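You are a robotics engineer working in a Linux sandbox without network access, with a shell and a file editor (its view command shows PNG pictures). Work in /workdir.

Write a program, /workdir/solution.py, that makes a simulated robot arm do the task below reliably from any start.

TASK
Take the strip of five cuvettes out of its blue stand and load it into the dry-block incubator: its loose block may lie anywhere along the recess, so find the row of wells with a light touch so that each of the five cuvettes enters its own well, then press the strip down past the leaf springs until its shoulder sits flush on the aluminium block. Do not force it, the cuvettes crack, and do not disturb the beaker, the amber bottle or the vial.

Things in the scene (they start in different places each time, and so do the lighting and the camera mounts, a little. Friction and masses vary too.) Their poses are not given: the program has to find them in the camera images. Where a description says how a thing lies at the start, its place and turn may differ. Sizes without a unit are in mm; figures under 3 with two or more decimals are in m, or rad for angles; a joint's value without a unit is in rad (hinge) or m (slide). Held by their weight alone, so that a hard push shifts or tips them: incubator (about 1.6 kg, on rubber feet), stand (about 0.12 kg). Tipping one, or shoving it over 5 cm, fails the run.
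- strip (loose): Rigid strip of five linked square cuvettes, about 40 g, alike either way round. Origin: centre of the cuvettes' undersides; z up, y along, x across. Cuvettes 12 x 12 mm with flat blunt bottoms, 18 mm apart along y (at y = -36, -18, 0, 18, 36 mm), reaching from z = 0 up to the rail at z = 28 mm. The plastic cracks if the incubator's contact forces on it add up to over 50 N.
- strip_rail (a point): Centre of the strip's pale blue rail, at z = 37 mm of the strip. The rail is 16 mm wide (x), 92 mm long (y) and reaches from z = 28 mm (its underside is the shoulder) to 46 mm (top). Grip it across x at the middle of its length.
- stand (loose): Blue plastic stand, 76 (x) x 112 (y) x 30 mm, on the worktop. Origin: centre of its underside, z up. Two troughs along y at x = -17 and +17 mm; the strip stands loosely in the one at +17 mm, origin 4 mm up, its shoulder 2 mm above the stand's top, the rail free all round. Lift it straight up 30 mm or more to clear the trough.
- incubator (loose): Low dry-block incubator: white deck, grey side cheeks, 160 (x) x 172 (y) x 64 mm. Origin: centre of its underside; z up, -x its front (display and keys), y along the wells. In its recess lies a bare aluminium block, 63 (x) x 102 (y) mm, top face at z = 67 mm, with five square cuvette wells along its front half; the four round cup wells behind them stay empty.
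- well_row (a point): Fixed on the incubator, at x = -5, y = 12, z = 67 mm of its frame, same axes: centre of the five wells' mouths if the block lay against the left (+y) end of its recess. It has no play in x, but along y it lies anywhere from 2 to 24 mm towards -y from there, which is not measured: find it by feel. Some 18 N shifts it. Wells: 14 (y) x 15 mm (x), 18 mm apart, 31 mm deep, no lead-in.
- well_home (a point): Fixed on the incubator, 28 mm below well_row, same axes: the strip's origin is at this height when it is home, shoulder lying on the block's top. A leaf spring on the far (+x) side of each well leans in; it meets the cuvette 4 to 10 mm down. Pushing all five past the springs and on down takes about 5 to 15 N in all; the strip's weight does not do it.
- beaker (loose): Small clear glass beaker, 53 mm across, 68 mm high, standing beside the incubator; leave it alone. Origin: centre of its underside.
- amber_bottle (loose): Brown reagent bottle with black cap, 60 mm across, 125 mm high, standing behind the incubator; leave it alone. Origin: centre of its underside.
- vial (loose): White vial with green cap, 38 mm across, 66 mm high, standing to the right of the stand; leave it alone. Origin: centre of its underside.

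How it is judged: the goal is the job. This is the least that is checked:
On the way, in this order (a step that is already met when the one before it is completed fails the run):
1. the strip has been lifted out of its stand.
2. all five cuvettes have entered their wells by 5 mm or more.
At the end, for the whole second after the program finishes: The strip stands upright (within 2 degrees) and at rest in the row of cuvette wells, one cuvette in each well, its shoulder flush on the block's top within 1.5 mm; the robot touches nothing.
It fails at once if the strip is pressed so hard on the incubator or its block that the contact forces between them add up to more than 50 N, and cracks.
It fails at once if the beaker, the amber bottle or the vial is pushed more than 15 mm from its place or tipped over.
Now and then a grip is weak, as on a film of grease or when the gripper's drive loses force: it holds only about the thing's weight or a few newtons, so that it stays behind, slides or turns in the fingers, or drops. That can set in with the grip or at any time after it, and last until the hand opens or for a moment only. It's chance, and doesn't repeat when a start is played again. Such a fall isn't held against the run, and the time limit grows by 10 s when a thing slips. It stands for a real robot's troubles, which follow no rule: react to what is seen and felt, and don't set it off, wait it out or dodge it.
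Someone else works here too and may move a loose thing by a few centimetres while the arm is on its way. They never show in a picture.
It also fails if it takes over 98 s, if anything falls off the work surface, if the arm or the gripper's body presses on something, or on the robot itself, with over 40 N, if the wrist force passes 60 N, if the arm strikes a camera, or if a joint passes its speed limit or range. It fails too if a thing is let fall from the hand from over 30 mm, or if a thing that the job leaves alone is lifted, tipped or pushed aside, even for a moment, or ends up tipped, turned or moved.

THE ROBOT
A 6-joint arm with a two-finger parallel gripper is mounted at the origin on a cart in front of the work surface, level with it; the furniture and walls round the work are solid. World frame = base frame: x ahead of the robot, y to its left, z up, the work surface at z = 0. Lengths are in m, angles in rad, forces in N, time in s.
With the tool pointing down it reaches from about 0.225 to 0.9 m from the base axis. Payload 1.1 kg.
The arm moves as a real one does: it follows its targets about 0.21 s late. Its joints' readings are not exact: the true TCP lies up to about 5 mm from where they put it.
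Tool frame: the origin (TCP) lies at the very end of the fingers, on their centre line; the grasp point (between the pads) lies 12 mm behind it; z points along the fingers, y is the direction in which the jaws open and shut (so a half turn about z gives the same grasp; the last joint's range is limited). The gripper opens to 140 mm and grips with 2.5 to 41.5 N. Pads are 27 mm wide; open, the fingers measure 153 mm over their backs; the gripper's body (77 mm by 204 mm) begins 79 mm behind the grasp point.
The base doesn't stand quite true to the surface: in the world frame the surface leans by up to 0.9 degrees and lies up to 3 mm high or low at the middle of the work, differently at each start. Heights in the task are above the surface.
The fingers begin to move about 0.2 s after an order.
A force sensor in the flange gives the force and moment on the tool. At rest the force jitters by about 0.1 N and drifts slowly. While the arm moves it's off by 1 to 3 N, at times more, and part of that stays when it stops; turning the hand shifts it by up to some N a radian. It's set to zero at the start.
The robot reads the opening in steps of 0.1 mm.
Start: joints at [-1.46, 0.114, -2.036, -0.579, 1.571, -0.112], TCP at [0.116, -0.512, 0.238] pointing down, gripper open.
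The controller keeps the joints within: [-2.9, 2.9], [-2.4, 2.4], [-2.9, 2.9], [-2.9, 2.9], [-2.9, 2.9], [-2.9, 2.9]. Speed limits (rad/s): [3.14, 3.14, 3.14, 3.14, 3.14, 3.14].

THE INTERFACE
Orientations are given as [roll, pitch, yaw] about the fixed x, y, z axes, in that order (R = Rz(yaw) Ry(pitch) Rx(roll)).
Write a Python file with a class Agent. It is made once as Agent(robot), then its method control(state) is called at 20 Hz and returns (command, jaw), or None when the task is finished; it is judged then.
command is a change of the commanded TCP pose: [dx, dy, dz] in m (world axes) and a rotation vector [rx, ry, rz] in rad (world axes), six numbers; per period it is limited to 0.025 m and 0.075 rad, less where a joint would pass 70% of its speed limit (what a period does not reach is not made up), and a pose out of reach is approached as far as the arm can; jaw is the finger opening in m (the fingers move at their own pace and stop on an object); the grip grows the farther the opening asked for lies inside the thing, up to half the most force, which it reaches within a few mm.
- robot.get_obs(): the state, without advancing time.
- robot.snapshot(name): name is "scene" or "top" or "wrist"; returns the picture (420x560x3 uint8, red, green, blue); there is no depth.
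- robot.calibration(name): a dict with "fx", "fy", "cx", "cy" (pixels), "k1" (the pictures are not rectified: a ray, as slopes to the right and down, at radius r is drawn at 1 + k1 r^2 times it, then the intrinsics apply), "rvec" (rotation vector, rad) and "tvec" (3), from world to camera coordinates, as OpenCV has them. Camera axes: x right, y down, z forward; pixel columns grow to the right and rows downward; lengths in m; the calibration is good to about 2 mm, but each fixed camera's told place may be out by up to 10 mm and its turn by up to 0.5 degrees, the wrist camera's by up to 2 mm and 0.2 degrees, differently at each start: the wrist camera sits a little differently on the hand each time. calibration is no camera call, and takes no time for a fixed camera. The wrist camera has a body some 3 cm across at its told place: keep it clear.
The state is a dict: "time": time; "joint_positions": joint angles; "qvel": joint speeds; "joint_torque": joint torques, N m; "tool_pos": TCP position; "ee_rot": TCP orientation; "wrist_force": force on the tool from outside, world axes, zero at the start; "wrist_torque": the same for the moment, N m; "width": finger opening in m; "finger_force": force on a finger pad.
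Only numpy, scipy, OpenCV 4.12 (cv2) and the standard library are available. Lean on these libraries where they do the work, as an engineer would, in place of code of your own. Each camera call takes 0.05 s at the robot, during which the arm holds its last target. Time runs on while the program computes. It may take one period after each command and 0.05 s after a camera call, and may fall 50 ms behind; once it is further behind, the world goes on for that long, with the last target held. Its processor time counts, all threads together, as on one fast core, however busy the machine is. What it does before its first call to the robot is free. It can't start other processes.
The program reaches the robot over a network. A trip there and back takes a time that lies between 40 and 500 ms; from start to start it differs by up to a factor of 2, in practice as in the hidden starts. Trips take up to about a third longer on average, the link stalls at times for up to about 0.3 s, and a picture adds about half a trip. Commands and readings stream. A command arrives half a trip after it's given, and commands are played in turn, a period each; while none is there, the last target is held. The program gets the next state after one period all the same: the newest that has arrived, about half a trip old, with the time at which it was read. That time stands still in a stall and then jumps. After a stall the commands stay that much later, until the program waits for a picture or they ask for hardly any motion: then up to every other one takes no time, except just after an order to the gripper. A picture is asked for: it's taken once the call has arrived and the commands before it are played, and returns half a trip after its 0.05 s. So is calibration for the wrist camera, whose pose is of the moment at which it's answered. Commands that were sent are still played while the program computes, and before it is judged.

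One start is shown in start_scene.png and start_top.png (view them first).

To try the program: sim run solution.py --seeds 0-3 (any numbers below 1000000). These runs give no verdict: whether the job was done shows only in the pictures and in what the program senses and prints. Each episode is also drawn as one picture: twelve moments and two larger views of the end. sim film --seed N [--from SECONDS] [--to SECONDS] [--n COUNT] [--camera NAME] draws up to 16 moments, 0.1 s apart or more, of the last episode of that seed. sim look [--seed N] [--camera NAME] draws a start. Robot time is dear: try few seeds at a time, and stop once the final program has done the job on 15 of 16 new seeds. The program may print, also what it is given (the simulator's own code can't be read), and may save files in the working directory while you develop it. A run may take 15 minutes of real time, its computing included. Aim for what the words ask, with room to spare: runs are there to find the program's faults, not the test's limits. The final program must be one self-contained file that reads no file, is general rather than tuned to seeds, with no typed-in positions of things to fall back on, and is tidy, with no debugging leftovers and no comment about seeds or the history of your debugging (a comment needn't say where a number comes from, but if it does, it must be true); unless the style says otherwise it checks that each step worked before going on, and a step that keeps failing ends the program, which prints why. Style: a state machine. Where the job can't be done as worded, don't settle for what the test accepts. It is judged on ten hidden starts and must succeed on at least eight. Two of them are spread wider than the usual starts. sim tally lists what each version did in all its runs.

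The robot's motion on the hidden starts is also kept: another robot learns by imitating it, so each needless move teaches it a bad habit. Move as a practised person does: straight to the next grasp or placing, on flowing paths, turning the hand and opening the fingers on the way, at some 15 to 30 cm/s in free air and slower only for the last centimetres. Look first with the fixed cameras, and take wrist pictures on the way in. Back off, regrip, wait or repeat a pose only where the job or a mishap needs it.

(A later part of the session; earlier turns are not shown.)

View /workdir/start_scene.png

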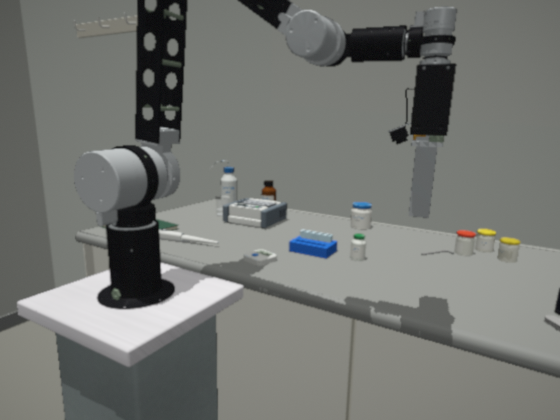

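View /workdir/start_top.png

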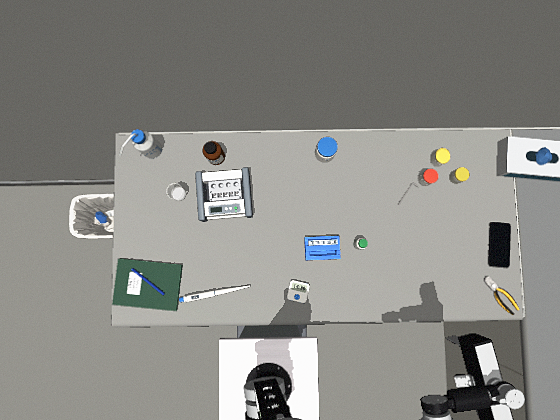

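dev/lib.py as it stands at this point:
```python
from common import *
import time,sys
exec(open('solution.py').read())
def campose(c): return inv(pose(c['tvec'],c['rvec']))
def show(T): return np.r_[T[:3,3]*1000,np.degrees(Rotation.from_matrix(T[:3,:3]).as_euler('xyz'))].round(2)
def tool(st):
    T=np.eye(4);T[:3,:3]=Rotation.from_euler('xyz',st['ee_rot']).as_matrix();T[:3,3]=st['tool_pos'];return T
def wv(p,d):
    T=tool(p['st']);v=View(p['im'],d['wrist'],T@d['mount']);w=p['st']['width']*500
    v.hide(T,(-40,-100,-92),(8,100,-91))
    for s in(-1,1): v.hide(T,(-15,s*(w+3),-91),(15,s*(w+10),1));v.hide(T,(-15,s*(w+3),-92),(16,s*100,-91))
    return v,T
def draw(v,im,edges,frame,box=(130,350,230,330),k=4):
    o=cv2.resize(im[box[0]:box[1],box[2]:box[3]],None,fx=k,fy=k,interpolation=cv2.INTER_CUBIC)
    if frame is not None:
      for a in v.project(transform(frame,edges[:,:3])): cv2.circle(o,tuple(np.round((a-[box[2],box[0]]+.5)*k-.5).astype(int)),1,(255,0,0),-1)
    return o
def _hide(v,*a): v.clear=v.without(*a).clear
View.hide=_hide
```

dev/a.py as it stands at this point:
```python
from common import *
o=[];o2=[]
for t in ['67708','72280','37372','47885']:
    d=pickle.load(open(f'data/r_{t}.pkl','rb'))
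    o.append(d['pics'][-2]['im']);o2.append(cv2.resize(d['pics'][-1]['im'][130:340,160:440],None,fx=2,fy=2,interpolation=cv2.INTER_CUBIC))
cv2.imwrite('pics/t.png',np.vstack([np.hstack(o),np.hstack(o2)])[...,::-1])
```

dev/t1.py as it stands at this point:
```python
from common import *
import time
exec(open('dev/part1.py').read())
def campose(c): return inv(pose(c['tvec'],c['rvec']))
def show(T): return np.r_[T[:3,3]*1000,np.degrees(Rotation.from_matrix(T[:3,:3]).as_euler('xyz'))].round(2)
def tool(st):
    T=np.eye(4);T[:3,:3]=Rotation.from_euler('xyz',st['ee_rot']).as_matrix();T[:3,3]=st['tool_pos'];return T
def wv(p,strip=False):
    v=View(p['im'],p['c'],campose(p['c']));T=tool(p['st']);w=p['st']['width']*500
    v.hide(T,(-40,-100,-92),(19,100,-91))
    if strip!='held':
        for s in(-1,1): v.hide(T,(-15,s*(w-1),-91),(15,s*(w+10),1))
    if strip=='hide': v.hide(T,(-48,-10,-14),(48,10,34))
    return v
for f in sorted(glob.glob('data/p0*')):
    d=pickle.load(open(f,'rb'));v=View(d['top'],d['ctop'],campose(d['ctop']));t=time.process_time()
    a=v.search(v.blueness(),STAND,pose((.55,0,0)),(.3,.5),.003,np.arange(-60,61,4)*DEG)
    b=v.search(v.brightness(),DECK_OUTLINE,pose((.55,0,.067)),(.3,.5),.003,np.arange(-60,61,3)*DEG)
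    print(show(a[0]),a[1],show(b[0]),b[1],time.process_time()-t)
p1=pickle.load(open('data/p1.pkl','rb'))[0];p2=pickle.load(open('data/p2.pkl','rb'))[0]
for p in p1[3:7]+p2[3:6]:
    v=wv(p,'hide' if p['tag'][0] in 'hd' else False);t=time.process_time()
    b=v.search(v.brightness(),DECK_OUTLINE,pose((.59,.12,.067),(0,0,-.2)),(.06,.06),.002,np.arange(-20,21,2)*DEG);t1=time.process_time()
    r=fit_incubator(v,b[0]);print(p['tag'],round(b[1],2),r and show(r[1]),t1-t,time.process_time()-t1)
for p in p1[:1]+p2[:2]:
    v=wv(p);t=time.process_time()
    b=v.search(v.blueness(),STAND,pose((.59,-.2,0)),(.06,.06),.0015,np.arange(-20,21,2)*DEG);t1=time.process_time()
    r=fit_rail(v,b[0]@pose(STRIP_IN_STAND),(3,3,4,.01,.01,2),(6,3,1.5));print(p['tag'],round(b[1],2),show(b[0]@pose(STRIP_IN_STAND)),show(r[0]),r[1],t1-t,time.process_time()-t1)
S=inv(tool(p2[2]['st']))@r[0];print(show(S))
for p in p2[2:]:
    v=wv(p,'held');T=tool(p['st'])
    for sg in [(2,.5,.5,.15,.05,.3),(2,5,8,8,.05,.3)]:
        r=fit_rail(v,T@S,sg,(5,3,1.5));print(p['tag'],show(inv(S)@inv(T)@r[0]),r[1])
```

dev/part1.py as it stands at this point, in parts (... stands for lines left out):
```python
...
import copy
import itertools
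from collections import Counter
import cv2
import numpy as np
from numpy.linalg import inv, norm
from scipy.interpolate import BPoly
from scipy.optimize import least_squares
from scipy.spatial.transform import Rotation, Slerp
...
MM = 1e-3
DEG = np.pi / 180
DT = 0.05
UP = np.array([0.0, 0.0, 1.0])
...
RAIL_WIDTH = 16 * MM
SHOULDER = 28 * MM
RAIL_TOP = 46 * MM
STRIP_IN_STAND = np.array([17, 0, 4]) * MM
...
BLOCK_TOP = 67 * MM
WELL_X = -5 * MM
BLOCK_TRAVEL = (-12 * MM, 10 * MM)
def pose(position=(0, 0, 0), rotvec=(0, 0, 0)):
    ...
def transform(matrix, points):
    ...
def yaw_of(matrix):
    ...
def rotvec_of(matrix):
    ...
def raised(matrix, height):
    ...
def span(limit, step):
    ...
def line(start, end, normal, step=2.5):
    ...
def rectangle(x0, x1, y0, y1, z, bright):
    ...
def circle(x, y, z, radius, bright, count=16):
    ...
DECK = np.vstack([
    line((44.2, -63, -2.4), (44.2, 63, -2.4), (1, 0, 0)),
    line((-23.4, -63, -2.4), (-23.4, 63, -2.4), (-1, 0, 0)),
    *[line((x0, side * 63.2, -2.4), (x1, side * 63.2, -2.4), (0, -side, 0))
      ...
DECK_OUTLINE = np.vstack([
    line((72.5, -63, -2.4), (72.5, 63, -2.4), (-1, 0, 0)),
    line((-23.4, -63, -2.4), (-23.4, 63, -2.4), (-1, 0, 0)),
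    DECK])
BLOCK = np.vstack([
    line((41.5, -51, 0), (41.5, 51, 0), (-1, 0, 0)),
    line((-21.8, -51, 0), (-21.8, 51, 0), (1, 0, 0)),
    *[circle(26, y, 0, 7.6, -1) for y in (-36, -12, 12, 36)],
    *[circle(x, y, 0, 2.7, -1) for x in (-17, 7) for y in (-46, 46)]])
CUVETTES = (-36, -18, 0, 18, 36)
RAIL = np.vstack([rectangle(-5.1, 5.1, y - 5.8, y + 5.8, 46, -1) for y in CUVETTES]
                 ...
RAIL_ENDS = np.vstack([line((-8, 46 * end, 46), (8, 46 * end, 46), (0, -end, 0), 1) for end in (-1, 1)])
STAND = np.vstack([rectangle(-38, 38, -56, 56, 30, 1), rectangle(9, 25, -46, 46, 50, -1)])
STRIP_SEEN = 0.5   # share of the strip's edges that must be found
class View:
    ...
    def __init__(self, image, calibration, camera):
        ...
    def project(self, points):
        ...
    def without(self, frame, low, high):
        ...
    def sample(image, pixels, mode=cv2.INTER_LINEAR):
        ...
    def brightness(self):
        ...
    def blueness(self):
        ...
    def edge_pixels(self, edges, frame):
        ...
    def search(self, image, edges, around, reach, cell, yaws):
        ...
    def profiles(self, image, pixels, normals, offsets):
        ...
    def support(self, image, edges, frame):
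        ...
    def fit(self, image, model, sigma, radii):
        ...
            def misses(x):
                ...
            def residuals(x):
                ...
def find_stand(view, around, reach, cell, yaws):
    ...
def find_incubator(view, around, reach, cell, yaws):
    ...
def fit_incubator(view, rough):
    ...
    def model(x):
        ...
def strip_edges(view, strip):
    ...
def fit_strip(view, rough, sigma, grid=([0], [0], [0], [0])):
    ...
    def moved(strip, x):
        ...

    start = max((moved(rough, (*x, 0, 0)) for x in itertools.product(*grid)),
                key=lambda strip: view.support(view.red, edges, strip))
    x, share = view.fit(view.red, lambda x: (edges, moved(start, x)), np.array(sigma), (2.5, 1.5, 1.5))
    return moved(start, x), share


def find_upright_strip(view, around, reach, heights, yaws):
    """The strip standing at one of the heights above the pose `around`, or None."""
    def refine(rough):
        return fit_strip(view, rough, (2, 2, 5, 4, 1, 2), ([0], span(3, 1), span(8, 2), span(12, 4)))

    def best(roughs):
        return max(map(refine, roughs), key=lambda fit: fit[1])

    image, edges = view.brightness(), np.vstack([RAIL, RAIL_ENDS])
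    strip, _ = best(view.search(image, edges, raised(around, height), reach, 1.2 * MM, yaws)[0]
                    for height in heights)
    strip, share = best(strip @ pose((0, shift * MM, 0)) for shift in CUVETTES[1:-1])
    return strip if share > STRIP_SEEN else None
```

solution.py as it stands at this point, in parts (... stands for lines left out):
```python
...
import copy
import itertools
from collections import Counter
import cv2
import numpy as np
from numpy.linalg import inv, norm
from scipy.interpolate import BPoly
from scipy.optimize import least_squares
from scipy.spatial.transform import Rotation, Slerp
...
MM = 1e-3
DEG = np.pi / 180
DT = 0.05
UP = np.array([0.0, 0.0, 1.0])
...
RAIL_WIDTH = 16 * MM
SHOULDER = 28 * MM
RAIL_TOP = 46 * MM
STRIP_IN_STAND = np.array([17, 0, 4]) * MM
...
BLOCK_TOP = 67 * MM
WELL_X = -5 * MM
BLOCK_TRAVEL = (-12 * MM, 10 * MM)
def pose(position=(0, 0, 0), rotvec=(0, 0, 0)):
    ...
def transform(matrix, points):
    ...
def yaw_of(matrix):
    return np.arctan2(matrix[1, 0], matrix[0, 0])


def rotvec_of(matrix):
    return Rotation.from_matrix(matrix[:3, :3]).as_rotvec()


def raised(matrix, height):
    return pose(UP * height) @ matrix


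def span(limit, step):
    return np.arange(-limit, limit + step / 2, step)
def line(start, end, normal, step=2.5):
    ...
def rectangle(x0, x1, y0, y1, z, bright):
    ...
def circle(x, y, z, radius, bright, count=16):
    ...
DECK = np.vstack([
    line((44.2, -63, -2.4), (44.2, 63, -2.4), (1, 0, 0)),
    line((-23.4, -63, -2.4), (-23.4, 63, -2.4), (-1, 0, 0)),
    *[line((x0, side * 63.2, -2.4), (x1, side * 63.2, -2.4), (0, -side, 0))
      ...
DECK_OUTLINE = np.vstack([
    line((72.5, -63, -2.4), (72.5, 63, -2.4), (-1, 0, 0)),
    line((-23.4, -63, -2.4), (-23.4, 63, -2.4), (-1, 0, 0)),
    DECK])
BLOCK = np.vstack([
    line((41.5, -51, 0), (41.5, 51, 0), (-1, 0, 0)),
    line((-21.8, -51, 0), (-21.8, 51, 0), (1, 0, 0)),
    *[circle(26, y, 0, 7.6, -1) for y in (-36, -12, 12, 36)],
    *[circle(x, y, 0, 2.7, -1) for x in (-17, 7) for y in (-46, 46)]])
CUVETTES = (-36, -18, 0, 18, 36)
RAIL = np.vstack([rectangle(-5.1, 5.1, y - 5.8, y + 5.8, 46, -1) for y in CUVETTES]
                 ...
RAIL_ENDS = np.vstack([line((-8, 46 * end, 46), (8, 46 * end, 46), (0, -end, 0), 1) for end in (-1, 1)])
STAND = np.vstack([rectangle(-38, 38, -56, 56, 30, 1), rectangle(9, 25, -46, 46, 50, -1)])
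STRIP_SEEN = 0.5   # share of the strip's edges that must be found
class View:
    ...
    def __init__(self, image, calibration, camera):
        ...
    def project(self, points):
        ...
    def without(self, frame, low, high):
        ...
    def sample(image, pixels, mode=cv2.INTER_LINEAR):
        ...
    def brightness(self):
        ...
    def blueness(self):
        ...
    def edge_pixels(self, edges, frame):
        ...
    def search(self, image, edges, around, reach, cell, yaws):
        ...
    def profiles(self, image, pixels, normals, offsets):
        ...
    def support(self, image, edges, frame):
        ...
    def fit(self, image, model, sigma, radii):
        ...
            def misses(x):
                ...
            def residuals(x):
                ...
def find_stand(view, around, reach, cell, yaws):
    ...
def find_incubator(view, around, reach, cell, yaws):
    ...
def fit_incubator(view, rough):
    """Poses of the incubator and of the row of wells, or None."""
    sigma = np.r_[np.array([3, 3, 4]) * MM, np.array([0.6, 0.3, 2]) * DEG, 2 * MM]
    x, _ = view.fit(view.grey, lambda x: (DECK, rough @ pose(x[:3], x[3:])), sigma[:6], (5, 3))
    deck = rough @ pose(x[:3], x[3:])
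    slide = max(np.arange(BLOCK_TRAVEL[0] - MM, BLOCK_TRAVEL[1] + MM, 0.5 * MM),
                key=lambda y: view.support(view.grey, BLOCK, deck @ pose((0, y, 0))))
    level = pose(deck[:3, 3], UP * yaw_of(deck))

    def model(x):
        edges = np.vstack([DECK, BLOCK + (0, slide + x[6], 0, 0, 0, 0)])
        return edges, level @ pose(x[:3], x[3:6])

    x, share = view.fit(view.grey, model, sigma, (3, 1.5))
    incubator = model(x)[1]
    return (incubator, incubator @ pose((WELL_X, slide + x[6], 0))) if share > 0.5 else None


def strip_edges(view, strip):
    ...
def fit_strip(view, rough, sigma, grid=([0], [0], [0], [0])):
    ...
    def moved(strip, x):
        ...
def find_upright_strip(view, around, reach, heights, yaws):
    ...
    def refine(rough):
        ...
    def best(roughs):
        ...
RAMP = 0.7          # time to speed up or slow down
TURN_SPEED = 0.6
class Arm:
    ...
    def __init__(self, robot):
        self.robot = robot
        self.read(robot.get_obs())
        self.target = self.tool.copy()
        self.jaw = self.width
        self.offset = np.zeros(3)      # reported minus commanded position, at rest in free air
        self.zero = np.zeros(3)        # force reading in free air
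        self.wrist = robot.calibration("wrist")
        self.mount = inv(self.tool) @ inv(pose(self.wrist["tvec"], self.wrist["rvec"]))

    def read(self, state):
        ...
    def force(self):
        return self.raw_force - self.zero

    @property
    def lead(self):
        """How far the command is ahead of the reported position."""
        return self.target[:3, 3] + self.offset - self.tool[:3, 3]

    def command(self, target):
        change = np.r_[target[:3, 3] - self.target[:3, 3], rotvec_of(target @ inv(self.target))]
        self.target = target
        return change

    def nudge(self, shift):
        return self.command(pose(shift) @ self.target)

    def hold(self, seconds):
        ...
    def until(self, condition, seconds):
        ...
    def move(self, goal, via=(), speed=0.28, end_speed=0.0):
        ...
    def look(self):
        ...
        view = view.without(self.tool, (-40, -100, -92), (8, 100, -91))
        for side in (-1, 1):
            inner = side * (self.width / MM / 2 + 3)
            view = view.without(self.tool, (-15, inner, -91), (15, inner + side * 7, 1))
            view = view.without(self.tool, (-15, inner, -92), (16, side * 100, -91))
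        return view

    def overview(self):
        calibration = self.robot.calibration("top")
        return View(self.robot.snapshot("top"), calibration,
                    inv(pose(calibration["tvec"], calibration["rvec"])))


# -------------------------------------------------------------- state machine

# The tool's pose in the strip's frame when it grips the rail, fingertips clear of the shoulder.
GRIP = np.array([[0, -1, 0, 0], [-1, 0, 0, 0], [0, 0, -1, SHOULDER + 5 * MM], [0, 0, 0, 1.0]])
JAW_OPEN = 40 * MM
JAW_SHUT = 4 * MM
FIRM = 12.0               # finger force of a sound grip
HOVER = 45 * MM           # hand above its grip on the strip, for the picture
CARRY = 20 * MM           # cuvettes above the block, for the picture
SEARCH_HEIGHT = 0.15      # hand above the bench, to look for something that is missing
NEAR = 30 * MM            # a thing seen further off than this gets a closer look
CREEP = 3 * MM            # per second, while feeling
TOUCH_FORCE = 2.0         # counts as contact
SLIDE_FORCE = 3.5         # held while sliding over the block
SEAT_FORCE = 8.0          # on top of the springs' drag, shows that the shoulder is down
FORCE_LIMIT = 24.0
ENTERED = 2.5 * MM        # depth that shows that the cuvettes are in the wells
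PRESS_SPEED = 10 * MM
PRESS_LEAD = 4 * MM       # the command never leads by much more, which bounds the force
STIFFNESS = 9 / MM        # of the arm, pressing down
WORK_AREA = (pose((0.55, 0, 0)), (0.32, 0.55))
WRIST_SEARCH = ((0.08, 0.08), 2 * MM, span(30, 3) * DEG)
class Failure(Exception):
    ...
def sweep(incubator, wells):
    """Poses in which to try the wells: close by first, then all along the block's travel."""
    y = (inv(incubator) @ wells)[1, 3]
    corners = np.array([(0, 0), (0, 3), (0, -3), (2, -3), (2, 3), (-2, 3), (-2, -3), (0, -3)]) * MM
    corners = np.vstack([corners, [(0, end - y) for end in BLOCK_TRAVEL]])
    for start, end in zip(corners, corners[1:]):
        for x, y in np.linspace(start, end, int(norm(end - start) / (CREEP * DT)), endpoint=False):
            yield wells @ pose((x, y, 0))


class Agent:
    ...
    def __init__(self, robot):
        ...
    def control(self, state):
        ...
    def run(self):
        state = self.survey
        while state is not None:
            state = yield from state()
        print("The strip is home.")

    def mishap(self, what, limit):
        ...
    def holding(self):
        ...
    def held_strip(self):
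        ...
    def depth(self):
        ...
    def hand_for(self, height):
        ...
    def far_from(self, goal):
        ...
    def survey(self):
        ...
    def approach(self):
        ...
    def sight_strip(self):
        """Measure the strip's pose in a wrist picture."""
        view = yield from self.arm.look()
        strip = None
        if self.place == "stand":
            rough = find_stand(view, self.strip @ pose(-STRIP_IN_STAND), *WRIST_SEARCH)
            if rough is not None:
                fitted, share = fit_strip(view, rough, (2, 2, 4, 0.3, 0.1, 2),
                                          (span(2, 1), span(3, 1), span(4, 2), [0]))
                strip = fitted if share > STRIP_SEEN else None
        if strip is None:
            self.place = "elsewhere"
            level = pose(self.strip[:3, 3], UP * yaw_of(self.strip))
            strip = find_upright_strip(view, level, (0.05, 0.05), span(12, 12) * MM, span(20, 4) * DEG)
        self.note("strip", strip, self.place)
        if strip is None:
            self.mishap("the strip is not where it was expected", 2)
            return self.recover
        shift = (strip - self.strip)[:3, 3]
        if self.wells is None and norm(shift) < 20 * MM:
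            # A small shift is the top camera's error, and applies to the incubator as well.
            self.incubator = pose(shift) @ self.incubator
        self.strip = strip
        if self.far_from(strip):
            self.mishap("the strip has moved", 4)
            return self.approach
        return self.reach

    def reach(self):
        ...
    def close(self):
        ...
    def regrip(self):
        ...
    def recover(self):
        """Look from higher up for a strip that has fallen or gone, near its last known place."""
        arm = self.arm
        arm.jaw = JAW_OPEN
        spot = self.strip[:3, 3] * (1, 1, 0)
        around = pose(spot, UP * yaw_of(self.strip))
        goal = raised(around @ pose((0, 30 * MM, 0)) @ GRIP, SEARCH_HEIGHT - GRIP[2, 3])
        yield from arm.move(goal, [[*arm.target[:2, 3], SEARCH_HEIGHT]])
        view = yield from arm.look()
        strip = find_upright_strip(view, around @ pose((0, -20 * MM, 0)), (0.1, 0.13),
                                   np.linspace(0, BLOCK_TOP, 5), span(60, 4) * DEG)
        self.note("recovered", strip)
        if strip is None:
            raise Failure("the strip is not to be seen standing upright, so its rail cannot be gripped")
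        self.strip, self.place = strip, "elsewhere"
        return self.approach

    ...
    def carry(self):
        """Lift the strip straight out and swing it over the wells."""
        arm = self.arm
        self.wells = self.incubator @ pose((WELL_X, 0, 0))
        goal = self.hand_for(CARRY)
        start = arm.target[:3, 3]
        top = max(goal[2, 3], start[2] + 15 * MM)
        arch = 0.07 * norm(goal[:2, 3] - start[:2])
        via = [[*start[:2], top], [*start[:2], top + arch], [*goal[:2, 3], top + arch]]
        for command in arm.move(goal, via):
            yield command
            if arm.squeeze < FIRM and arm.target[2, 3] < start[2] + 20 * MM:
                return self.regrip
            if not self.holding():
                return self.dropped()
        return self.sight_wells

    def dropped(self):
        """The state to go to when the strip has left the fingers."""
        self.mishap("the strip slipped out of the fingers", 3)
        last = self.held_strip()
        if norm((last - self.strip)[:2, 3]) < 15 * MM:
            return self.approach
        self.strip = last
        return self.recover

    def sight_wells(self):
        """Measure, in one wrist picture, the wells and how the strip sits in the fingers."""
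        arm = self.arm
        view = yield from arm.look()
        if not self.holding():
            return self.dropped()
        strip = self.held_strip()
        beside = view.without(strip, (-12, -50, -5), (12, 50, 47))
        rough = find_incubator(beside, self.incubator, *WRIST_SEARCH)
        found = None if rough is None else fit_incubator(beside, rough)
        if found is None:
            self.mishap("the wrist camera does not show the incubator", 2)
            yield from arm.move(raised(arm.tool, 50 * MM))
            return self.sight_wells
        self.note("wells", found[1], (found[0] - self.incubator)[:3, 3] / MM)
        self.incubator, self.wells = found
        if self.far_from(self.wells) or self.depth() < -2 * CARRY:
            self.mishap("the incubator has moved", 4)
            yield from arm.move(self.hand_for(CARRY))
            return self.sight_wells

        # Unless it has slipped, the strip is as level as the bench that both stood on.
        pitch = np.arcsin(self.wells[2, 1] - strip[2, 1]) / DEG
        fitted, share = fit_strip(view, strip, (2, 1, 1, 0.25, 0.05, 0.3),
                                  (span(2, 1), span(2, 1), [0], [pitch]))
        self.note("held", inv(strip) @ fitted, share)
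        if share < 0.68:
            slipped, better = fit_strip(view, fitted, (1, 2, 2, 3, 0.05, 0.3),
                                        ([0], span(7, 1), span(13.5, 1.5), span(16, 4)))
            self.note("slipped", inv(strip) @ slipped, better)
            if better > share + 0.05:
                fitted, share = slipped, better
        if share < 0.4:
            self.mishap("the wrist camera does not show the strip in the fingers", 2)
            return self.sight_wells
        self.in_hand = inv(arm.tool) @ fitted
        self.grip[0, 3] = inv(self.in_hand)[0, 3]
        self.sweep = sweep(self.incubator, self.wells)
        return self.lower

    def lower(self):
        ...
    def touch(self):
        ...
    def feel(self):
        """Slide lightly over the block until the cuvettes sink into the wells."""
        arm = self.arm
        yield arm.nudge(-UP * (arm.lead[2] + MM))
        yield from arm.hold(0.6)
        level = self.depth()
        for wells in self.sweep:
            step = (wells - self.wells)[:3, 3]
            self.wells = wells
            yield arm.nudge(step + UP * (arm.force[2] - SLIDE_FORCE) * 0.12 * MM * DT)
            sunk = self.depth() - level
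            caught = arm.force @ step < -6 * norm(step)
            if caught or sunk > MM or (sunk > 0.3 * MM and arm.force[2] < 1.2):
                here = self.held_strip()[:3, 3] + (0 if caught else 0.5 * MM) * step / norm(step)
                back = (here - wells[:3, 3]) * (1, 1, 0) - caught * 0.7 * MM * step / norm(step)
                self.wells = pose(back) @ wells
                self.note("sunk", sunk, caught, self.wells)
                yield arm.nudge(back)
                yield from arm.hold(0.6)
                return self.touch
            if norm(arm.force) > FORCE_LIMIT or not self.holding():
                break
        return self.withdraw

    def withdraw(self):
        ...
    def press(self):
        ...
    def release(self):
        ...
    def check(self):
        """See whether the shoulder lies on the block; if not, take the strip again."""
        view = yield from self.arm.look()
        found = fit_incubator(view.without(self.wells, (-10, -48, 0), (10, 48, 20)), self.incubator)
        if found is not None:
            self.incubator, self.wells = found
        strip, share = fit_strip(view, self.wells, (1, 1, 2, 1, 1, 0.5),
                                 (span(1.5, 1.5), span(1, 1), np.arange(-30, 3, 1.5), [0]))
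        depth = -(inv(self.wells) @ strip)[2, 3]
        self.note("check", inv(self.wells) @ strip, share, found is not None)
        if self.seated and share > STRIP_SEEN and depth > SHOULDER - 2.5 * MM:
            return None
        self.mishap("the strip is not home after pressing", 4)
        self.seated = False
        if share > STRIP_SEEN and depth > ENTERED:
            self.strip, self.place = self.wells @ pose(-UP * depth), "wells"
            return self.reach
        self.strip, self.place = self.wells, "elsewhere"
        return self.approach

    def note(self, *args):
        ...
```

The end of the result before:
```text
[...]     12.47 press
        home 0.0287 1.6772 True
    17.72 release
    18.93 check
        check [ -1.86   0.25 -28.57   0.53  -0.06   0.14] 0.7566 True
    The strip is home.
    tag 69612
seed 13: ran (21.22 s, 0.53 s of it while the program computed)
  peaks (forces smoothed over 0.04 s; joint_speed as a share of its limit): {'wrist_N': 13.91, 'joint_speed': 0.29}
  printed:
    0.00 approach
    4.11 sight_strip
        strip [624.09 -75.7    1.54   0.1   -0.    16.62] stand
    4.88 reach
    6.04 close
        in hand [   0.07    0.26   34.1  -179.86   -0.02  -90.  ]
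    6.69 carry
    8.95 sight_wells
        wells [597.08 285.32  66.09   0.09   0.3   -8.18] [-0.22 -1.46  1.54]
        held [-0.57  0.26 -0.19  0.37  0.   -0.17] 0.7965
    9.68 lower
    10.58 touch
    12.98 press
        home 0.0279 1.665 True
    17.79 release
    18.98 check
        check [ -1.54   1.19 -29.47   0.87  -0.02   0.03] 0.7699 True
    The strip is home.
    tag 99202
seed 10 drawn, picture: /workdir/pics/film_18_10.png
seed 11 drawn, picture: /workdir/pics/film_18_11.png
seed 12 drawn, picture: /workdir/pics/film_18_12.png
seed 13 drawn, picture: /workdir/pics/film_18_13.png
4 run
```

```bash
cd /workdir; cat > dev/t6.py <<'E'
from lib import *
d=pickle.load(open('data/r_93915.pkl','rb'));p=d['pics'][2];v,T=wv(p,d);o=[]
for h in np.linspace(0,.067,5):
    r,sc=v.search(v.brightness(),np.vstack([RAIL,RAIL_ENDS]),pose((T[0,3],T[1,3]-.05,h)),(.1,.13),.0012,span(60,4)*DEG)
    f,sh=fit_strip(v,r,(2,2,5,4,1,2),([0],span(3,1),span(8,2),span(12,4)));print(show(r),round(sc,2),show(f),sh)
    o.append(draw(v,p['im'],strip_edges(v,f),f,(120,270,240,320)))
f,sh=fit_strip(v,pose((.5996,-.191,.0005),(0,0,9.5*DEG)),(2,2,5,4,1,2),([0],span(3,1),span(8,2),span(12,4)));print(show(f),sh)
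o.append(draw(v,p['im'],strip_edges(v,f),f,(120,270,240,320)))
cv2.imwrite('pics/t.png',np.hstack(o)[...,::-1])
E
python3 dev/t6.py
```

View /workdir/pics/t.png

View /workdir/pics/film_18_13.png

```text
[ 600.08 -199.7     0.      0.      0.      8.  ] 0.23 [ 598.61 -192.87   -8.25    6.08   -0.09    8.65] 0.3141592920353982
[ 597.68 -251.3    16.75    0.      0.     12.  ] 0.18 [ 597.26 -249.8    29.81    4.36   -0.01   12.21] 0.15486725663716813
[ 606.08 -246.5    33.5     0.      0.      4.  ] 0.23 [ 606.58 -254.76   42.96  -12.67   -0.02    4.17] 0.2079646017699115
[ 606.08 -244.1    50.25    0.      0.      4.  ] 0.2 [ 606.64 -254.81   43.19  -12.76   -0.01    4.19] 0.21238938053097345
[ 548.48 -197.3    67.      0.      0.     12.  ] 0.19 [ 546.42 -187.32   65.53   10.72    0.17   11.05] 0.10176991150442478
[ 598.42 -190.08    0.75    1.47   -0.05    9.37] 0.588495575221239
```

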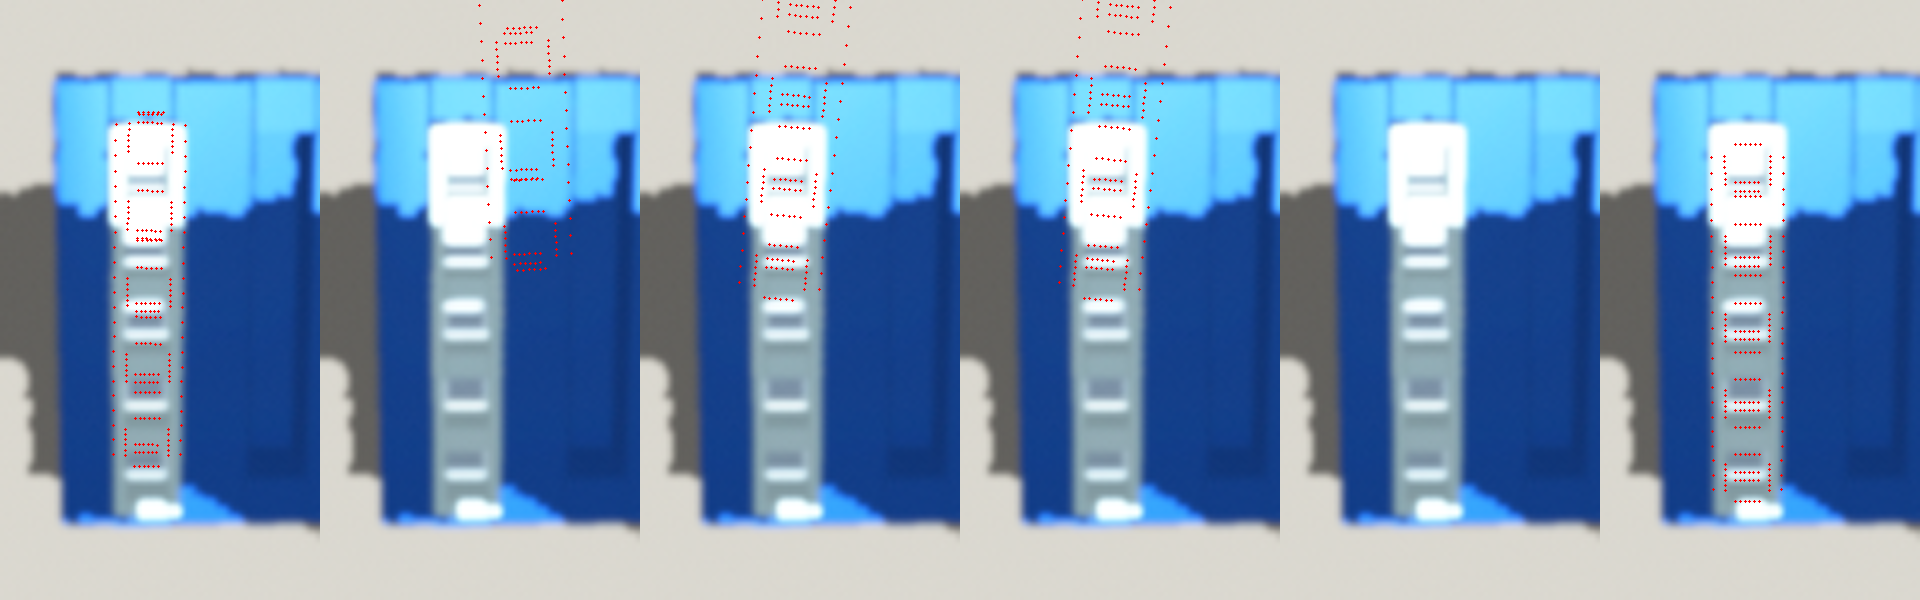

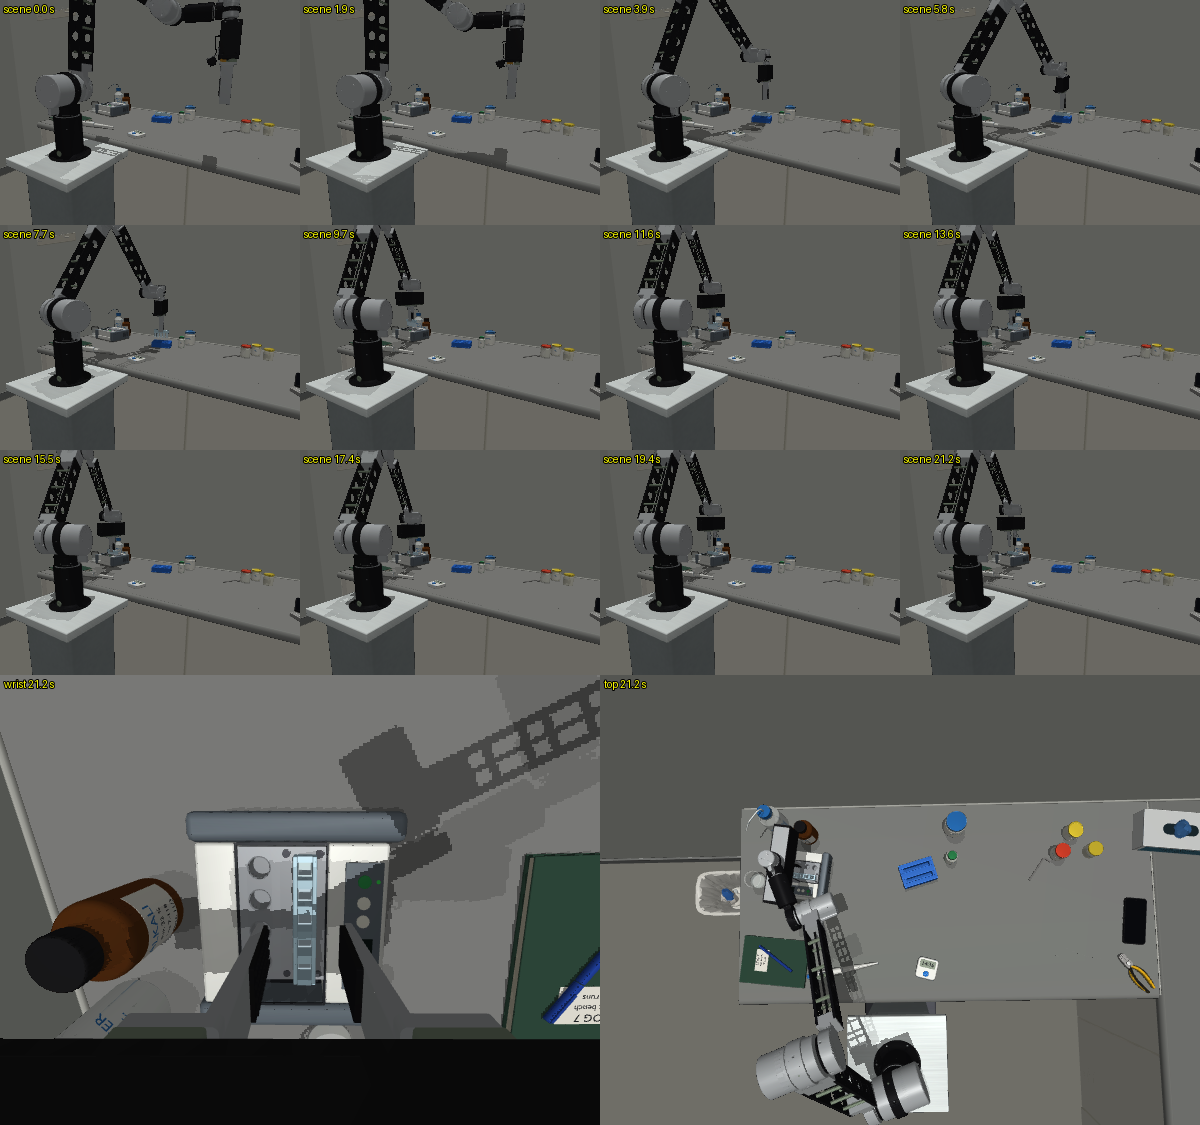

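```bash
cd /workdir; python3 - <<'E'
s=open('dev/part1.py').read()
a=s.index("def find_upright_strip")
s=s[:a]+'''def find_upright_strip(view, around, reach, heights, yaws):
    """The strip standing at one of the heights above the pose `around`, or None."""
    image, edges = np.log(view.red + 10), np.vstack([RAIL, RAIL_ENDS])
    sigma = (2, 2, 5, 4, 1, 2)
    fits = []
    for height in heights:
        rough, _ = view.search(image, edges, raised(around, height), reach, 1.2 * MM, yaws)
        # The search can be out by an opening or so along the rail.
        rough, _ = fit_strip(view, rough, sigma, ([0], span(22, 1), span(8, 4), [0]))
        fits.append(fit_strip(view, rough, sigma, ([0], span(3, 1), span(6, 3), span(12, 4))))
    strip, share = max(fits, key=lambda fit: fit[1])
    return strip if share > STRIP_SEEN else None
'''
open('dev/part1.py','w').write(s)
E
cat > dev/inject.py <<'E'
_A=Agent
class Agent(_A):
    def survey(s):
        r=yield from super().survey()
        tag='%05d'%(abs(s.rr.pics[0]['c']['tvec'][1])*1e7%1e5)
        s.mode=MODES.get(tag,MODES.get('*',{})); print('mode',s.mode); s.weak=0; s.q=[]
        return r
    def reach(s):
        e=s.mode.pop('misgrip',None)
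        if e is not None:
            s.grip=GRIP@pose((e[0]*MM,0,-e[1]*MM),(0,e[2]*DEG,0)); s.lie=True
        return (yield from super().reach())
    def close(s):
        r=yield from super().close()
        if getattr(s,'lie',0):
            print('    true in hand',_show(inv(inv(GRIP))@s.in_hand)); s.lie=False; s.grip=GRIP.copy(); s.in_hand=inv(GRIP)
        return r
    def lower(s):
        e=s.mode.pop('aim',None)
        if e is not None:
            s.wells=s.wells@pose(np.array(e)*MM); s.sweep=sweep(s.incubator,s.wells)
        return (yield from super().lower())
    def control(s,st):
        m=getattr(s,'mode',{})
        if m.get('lag'):
            s.q=[x for x in s.q if x['time']>=s.rr.pics[-1]['st']['time']][-m['lag']:]+[st]; st=s.q[0]
        r=super().control(st)
        if r is None: return r
        if m.get('weak')==s.now: s.weak=1; m.pop('weak')
        if s.weak:
            if r[1]>.02: s.weak=0
            else: return r[0],m['jaw']
        return r
E
sh dev/build.sh dev/inject.py; python3 dev/t4.py | grep lost
echo "MODES={'31045':dict(aim=(0,2.2,0)),'44325':dict(aim=(2.6,-1.6,0),lag=5),'69612':dict(weak='touch',jaw=.0160),'99202':dict(misgrip=(2,6,5))}" >> dev/dbg.py; sim run dev/dbg.py --seeds 10-13
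```

```text
  lost [ 598.63 -191.43    0.44   -0.41   -0.03    9.26] 0.95
  lost None 0.95
  lost None 0.94
  lost None 0.94
  lost [647.01 -56.62  27.    -0.39   0.16 -10.35] 0.96
seed 10: ran (28.87 s, 0.53 s of it while the program computed)
  peaks (forces smoothed over 0.04 s; joint_speed as a share of its limit): {'wrist_N': 16.39, 'joint_speed': 0.26}
  printed:
    mode {'aim': (0, 2.2, 0)}
    0.00 approach
    3.53 sight_strip
        strip [ 476.98 -230.36    0.7     0.25    0.     -2.87] stand
    4.37 reach
    5.54 close
        in hand [   0.1     0.08   34.02 -179.87   -0.01  -90.  ]
    6.24 carry
    6.5 s: the grip is weak
    6.49 regrip
    6.79 reach
    7.29 close
        in hand [  -0.04    0.31   34.05 -179.86   -0.02  -90.  ]
    7.99 carry
    10.14 sight_wells
        wells [608.25  79.08  64.58   0.31   0.3  -12.06] [ 1.22 -0.46  0.85]
        held [1.9  0.71 0.14 0.51 0.   0.01] 0.8186
    10.97 lower
    11.77 touch
        contact 0.0004
    13.78 feel
        sunk 0.0008 False [606.96  79.25  64.57   0.31   0.3  -12.06]
    18.02 touch
    19.42 press
        home 0.0284 2.1927 True
    25.27 release
    26.52 check
        check [ -1.56   0.62 -29.2    0.34  -0.01   0.07] 0.7699 True
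    The strip is home.
    tag 31045
seed 11: ran (34.18 s, 0.54 s of it while the program computed)
  peaks (forces smoothed over 0.04 s; joint_speed as a share of its limit): {'wrist_N': 13.07, 'joint_speed': 0.3}
  printed:
    mode {'aim': (2.6, -1.6, 0), 'lag': 5}
    0.00 approach
    3.15 sight_strip
        strip [ 528.15 -233.34   -2.03    0.1     0.     18.12] stand
    4.08 reach
    5.01 close
        in hand [  -0.01    0.22   34.11 -179.85   -0.01  -90.  ]
    5.87 carry
    8.52 sight_wells
        wells [593.28 230.55  59.95   0.17  -0.02 -16.19] [ 8.18  0.13 -0.99]
        held [-0.15  0.06  0.15  0.32  0.   -0.04] 0.8097
    9.43 lower
    10.13 touch
        contact 0.0007
    12.28 feel
        sunk 0.0008 False [592.9  230.91  59.95   0.17  -0.02 -16.19]
    21.53 touch
    22.82 press
        home 0.0288 1.4132 True
    30.53 release
    31.77 check
        check [ -1.68   1.45 -29.12   0.44  -0.06  -0.1 ] 0.8673 True
    The strip is home.
    tag 44325
seed 12: ran (23.88 s, 0.57 s of it while the program computed)
  peaks (forces smoothed over 0.04 s; joint_speed as a share of its limit): {'wrist_N': 14.87, 'joint_speed': 0.28}
  printed:
    mode {'weak': 'touch', 'jaw': 0.016}
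    0.00 approach
    3.62 sight_strip
        strip [ 570.54 -208.23    5.06    0.13   -0.     16.01] stand
    4.33 reach
    5.45 close
        in hand [   0.07    0.24   34.09 -179.86   -0.01  -90.  ]
    6.04 carry
    8.54 sight_wells
        wells [601.19 227.25  65.38   0.06  -0.16 -11.08] [-3.29 -1.33 -2.66]
        held [ 0.73  0.3  -0.34  0.24  0.   -0.05] 0.8451
    9.23 lower
    10.12 touch
    12.48 press
        home 0.0062 -0.1615 False
    13.18 release
    14.13 check
        check [ -1.53   0.56 -11.81   0.28   0.01   0.08] 0.7301 True
    14.8 s: the strip is not home after pressing
    14.81 reach
    15.78 close
        in hand [   0.26   -0.56   34.   -179.91    0.02  -89.99]
    16.38 press
        home 0.0295 3.1077 True
    20.48 release
    21.71 check
        check [ -2.     0.24 -28.7    0.6   -0.14   0.01] 0.7965 True
    The strip is home.
    tag 69612
seed 13: ran (21.42 s, 0.8 s of it while the program computed)
  peaks (forces smoothed over 0.04 s; joint_speed as a share of its limit): {'wrist_N': 14.19, 'joint_speed': 0.28}
  printed:
    mode {'misgrip': (2, 6, 5)}
    0.00 approach
    4.10 sight_strip
        strip [624.08 -75.68   1.42   0.12  -0.    16.61] stand
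    4.87 reach
    5.99 close
        in hand [  -5.5     0.25   39.79 -174.86   -0.02  -90.01]
        true in hand [-0.25  5.5  -6.79  5.14  0.02  0.01]
    6.64 carry
    8.88 sight_wells
        wells [597.24 285.32  66.09   0.12   0.27  -8.28] [-0.03 -1.48  1.66]
        held [-0.66  1.08 -1.26  0.25  0.   -0.07] 0.4956
        slipped [-0.8   5.96 -7.32  5.52  0.01 -0.17] 0.7257
    9.60 lower
    10.80 touch
    13.19 press
        home 0.0284 1.8507 True
    18.04 release
    19.20 check
        check [ -1.45  -0.02 -28.47   0.15  -0.02  -0.26] 0.7124 True
    The strip is home.
    tag 99202
seed 10 drawn, picture: /workdir/pics/film_22_10.png
seed 11 drawn, picture: /workdir/pics/film_22_11.png
seed 12 drawn, picture: /workdir/pics/film_22_12.png
seed 13 drawn, picture: /workdir/pics/film_22_13.png
4 run
```

```bash
cd /workdir; python3 - <<'E'
s=open('dev/part2.py').read()
def rep(a,b):
    global s
    assert s.count(a)==1,a
    s=s.replace(a,b)
rep("CARRY = 20 * MM           # cuvettes above the block, for the picture","CARRY = 10 * MM           # cuvettes above the block: a strip that slides stays between the pads")
rep('''        self.wells = self.incubator @ pose((WELL_X, 0, 0))
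''','''        row = self.incubator @ pose((WELL_X, 0, 0)) if self.wells is None else self.wells
        self.wells = levelled(row)
''')
rep('''        top = max(goal[2, 3], start[2] + 15 * MM)
        arch = 0.07 * norm(goal[:2, 3] - start[:2])
        via = [[*start[:2], top], [*start[:2], top + arch], [*goal[:2, 3], top + arch]]
''','''        top = max(goal[2, 3], start[2] + CARRY) + min(0.2 * norm(goal[:2, 3] - start[:2]), 25 * MM)
        via = [[*start[:2], top], [*start[:2], top], [*goal[:2, 3], top]]
''')
rep("level = pose(self.strip[:3, 3], UP * yaw_of(self.strip))\n            strip = find_upright_strip(view, level, (0.05, 0.05), span(12, 12) * MM, span(20, 4) * DEG)",
    "strip = find_upright_strip(view, levelled(self.strip), (0.05, 0.05),\n                                       span(12, 12) * MM, span(20, 4) * DEG)")
rep('''        spot = self.strip[:3, 3] * (1, 1, 0)
        around = pose(spot, UP * yaw_of(self.strip))
''','''        around = raised(levelled(self.strip), -self.strip[2, 3])
''')
rep("self.depth() < -2 * CARRY","self.depth() < -NEAR")
a=s.index("        # Unless it has slipped");b=s.index("    def touch")
s=s[:a]+'''        strip = fit_held_strip(view, strip, self.wells)
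        if strip is None:
            self.mishap("the wrist camera does not show the strip in the fingers", 2)
            return self.sight_wells
        self.note("held", inv(self.held_strip()) @ strip)
        self.in_hand = inv(arm.tool) @ strip
        self.grip[0, 3] = inv(self.in_hand)[0, 3]
        if arm.squeeze < FIRM and self.depth() > -2 * MM:
            # It has slid down and stands on the block.
            self.strip, self.place = strip, "elsewhere"
            return self.regrip
        self.sweep = sweep(self.incubator, self.wells)
        return self.lower

    def lower(self):
        """Line the strip up with the wells on the way down to just above the block."""
        goal = self.hand_for(2.5 * MM)
        via = [goal[:3, 3] + UP * 6 * MM, goal[:3, 3] + UP * 3 * MM]
        for command in self.arm.move(goal, via, speed=0.1, end_speed=CREEP):
            yield command
            if not self.holding():
                return self.release
        return self.touch

'''+s[b:]
a=s.index("            caught = arm.force");b=s.index("                self.note(\"sunk\"")
s=s[:a]+'''            heading = step / norm(step)
            caught = arm.force @ heading < -6
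            if caught or sunk > MM or (sunk > 0.3 * MM and arm.force[2] < 1.2):
                # Sinking begins at the near side of the wells; their far walls catch the strip.
                centre = self.held_strip()[:3, 3] + heading * (-0.7 if caught else 0.5) * MM
                back = (centre - wells[:3, 3]) * (1, 1, 0)
                self.wells = pose(back) @ wells
'''+s[b:]
rep('''    y = (inv(incubator) @ wells)[1, 3]''','''    slide = (inv(incubator) @ wells)[1, 3]''')
rep("[(0, end - y) for","[(0, end - slide) for")
rep("int(norm(end - start) / (CREEP * DT)), endpoint=False):","int(norm(end - start) / (CREEP * DT)) + 1)[1:]:")
rep("depth > SHOULDER - 2.5 * MM:\n            return None","depth > SHOULDER - MM:\n            print(f\"The strip is home: felt to seat, and seen {depth / MM:.1f} mm deep.\")\n            return None")
rep('''        print("The strip is home.")\n''','')
rep('''        self.wrist = robot''','''        self.wrist = robot''')
rep('''    def command(self, target):
''','''    def command(self, target):
        """The command that makes `target` the commanded pose."""
''')
rep('''    def overview(self):
''','''    def overview(self):
        """A view from the top camera."""
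''')
rep('''    def dropped(self):
        """The state to go to when the strip has left the fingers."""''','''    def after_drop(self):
        """The state to go to when the strip has left the fingers."""''')
s=s.replace("self.dropped()","self.after_drop()")
open('dev/part2.py','w').write(s)
s=open('dev/part1.py').read()
rep('''def raised(''','''def levelled(matrix):
    return pose(matrix[:3, 3], UP * yaw_of(matrix))


def raised(''')
rep("level = pose(deck[:3, 3], UP * yaw_of(deck))","level = levelled(deck)")
rep('''def find_upright_strip''','''def fit_held_strip(view, expected, wells):
    """Pose of the strip in the fingers, or None."""
    # Unless it has slipped, the strip is as level as the bench that it and the incubator stood on.
    pitch = np.arcsin(wells[2, 1] - expected[2, 1]) / DEG
    strip, share = fit_strip(view, expected, (2, 1, 1, 0.25, 0.05, 0.3),
                             (span(2, 1), span(2, 1), [0], [pitch]))
    if share < 0.68:
        slipped, better = fit_strip(view, strip, (1, 2, 2, 3, 0.05, 0.3),
                                    ([0], span(7, 1), span(13.5, 1.5), span(16, 4)))
        if better > share + 0.05:
            strip, share = slipped, better
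    return strip if share > 0.4 else None


def find_upright_strip''')
open('dev/part1.py','w').write(s)
s=open('dev/inject.py').read()
rep("s.q=[]\n","s.q=[]\n        if 'move' in s.mode:\n            a,b=s.mode['move']; s.strip=s.strip@pose((a[0]*MM,a[1]*MM,0),UP*a[2]*DEG); s.incubator=s.incubator@pose((b[0]*MM,b[1]*MM,0),UP*b[2]*DEG)\n")
rep("        if s.weak:","        if 'drop' in m and (s.now==m['drop'][0] or 'n' in m):\n            m['n']=m.get('n',0)+1\n            if m['drop'][1]<=m['n']<m['drop'][1]+4: return r[0],.0172\n        if s.weak:")
open('dev/inject.py','w').write(s)
E
cat > dev/build.sh <<'E'
cd /workdir; cat dev/part1.py dev/part2.py dev/debug.py $1 > dev/dbg.py
cat dev/part1.py dev/part2.py | grep -v '^ *self.note(' | python3 -c "
import sys;s=sys.stdin.read();print(s[:s.index('\n    def note(')],end='')" > solution.py
E
sh dev/build.sh dev/inject.py
echo "MODES={'31045':dict(move=((25,-35,12),(-30,-35,-12))),'44325':dict(move=((-40,20,-10),(20,20,8))),'69612':dict(weak='sight_wells',jaw=.0162),'99202':dict(drop=('carry',11))}" >> dev/dbg.py; sim run dev/dbg.py --seeds 10-13
```

```text
seed 10: ran (15.52 s, 0.53 s of it while the program computed)
  peaks (forces smoothed over 0.04 s; joint_speed as a share of its limit): {'wrist_N': 2.3, 'joint_speed': 0.28}
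  printed:
    mode {'move': ((25, -35, 12), (-30, -35, -12))}
    0.00 approach
    3.47 sight_strip
        strip [ 476.48 -230.3     0.98    0.06    0.     -2.78] stand
    4.3 s: the strip has moved
    4.29 approach
    5.28 sight_strip
        strip [ 476.59 -230.3     1.6     0.23    0.     -2.96] stand
    6.12 reach
    7.23 close
        in hand [   0.03    0.02   34.03 -179.87   -0.01  -90.  ]
    7.95 carry
    9.99 sight_wells
    10.8 s: the wrist camera does not show the incubator
    12.4 s: the wrist camera does not show the incubator
    Giving up: the wrist camera does not show the incubator, 3 times.
    tag 31045
seed 11: ran (22.29 s, 0.62 s of it while the program computed)
  peaks (forces smoothed over 0.04 s; joint_speed as a share of its limit): {'wrist_N': 13.32, 'joint_speed': 0.27}
  printed:
    mode {'move': ((-40, 20, -10), (20, 20, 8))}
    0.00 approach
    3.24 sight_strip
        strip [ 528.59 -232.89   -1.95   -0.     -0.     18.22] stand
    3.9 s: the strip has moved
    3.92 approach
    4.85 sight_strip
        strip [ 528.5  -233.65   -1.34    0.16    0.     18.06] stand
    5.53 reach
    6.66 close
        in hand [  -0.19    0.31   34.07 -179.86   -0.01  -90.  ]
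    7.26 carry
    9.96 sight_wells
        wells [593.17 230.43  60.23   0.19  -0.17 -16.05] [-10.18 -12.47  -7.35]
        held [-0.02  0.46 -0.45  0.25  0.    0.01]
    10.64 lower
    11.63 touch
    13.99 press
        home 0.029 1.1541 True
    18.89 release
    20.14 check
        check [ -1.65   0.39 -28.79   0.32  -0.02   0.13] 0.8097 True
    The strip is home: felt to seat, and seen 28.8 mm deep.
    tag 44325
seed 12: ran (19.95 s, 1.9 s of it while the program computed)
  peaks (forces smoothed over 0.04 s; joint_speed as a share of its limit): {'wrist_N': 2.4, 'joint_speed': 0.28}
  printed:
    mode {'weak': 'sight_wells', 'jaw': 0.0162}
    0.00 approach
    3.62 sight_strip
        strip [ 570.55 -208.21    4.99    0.12   -0.     16.  ] stand
    4.32 reach
    5.44 close
        in hand [   0.09    0.25   34.09 -179.86   -0.01  -90.  ]
    6.03 carry
    8.53 sight_wells
        wells [601.53 227.56  65.74  -0.28  -0.07 -11.1 ] [-3.   -1.22 -2.26]
        held [ 0.72  0.09 -0.08  0.01  0.   -0.02]
    9.22 lower
    9.93 touch
    12.28 press
        home 0.0063 0.1235 False
    12.97 release
    13.93 check
        check [  1.4    1.38 -19.05   0.3   -0.03  -0.23] 0.2345 True
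    14.6 s: the strip is not home after pressing
    14.62 approach
    15.19 sight_strip
        strip None elsewhere
    15.9 s: the strip is not where it was expected
    15.87 recover
        recovered None
    Giving up: the strip is not to be seen standing upright, so its rail cannot be gripped.
    tag 69612
seed 13: ran (25.3 s, 4.46 s of it while the program computed)
  peaks (forces smoothed over 0.04 s; joint_speed as a share of its limit): {'wrist_N': 2.81, 'joint_speed': 0.28}
  printed:
    mode {'drop': ('carry', 11)}
    0.00 approach
    4.10 sight_strip
        strip [624.08 -75.68   1.42   0.12  -0.    16.61] stand
    4.87 reach
    6.03 close
        in hand [   0.08    0.24   34.09 -179.86   -0.02  -90.  ]
    6.68 carry
    8.0 s: the strip slipped out of the fingers
    7.99 recover
        recovered [621.38 -64.56  15.68  19.46   0.32  14.24]
    9.84 approach
    12.17 sight_strip
        strip None elsewhere
    12.9 s: the strip is not where it was expected
    12.90 recover
        recovered [621.55 -63.8    9.49  19.1    0.05  13.83]
    15.25 approach
    17.52 sight_strip
        strip None elsewhere
    18.3 s: the strip is not where it was expected
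    18.26 recover
        recovered [627.93 -88.55  16.29 -12.82  -0.09  14.1 ]
    20.56 approach
    22.65 sight_strip
        strip None elsewhere
    Giving up: the strip is not where it was expected, 3 times.
    tag 99202
seed 10 drawn, picture: /workdir/pics/film_26_10.png
seed 11 drawn, picture: /workdir/pics/film_26_11.png
seed 12 drawn, picture: /workdir/pics/film_26_12.png
seed 13 drawn, picture: /workdir/pics/film_26_13.png
4 run
```

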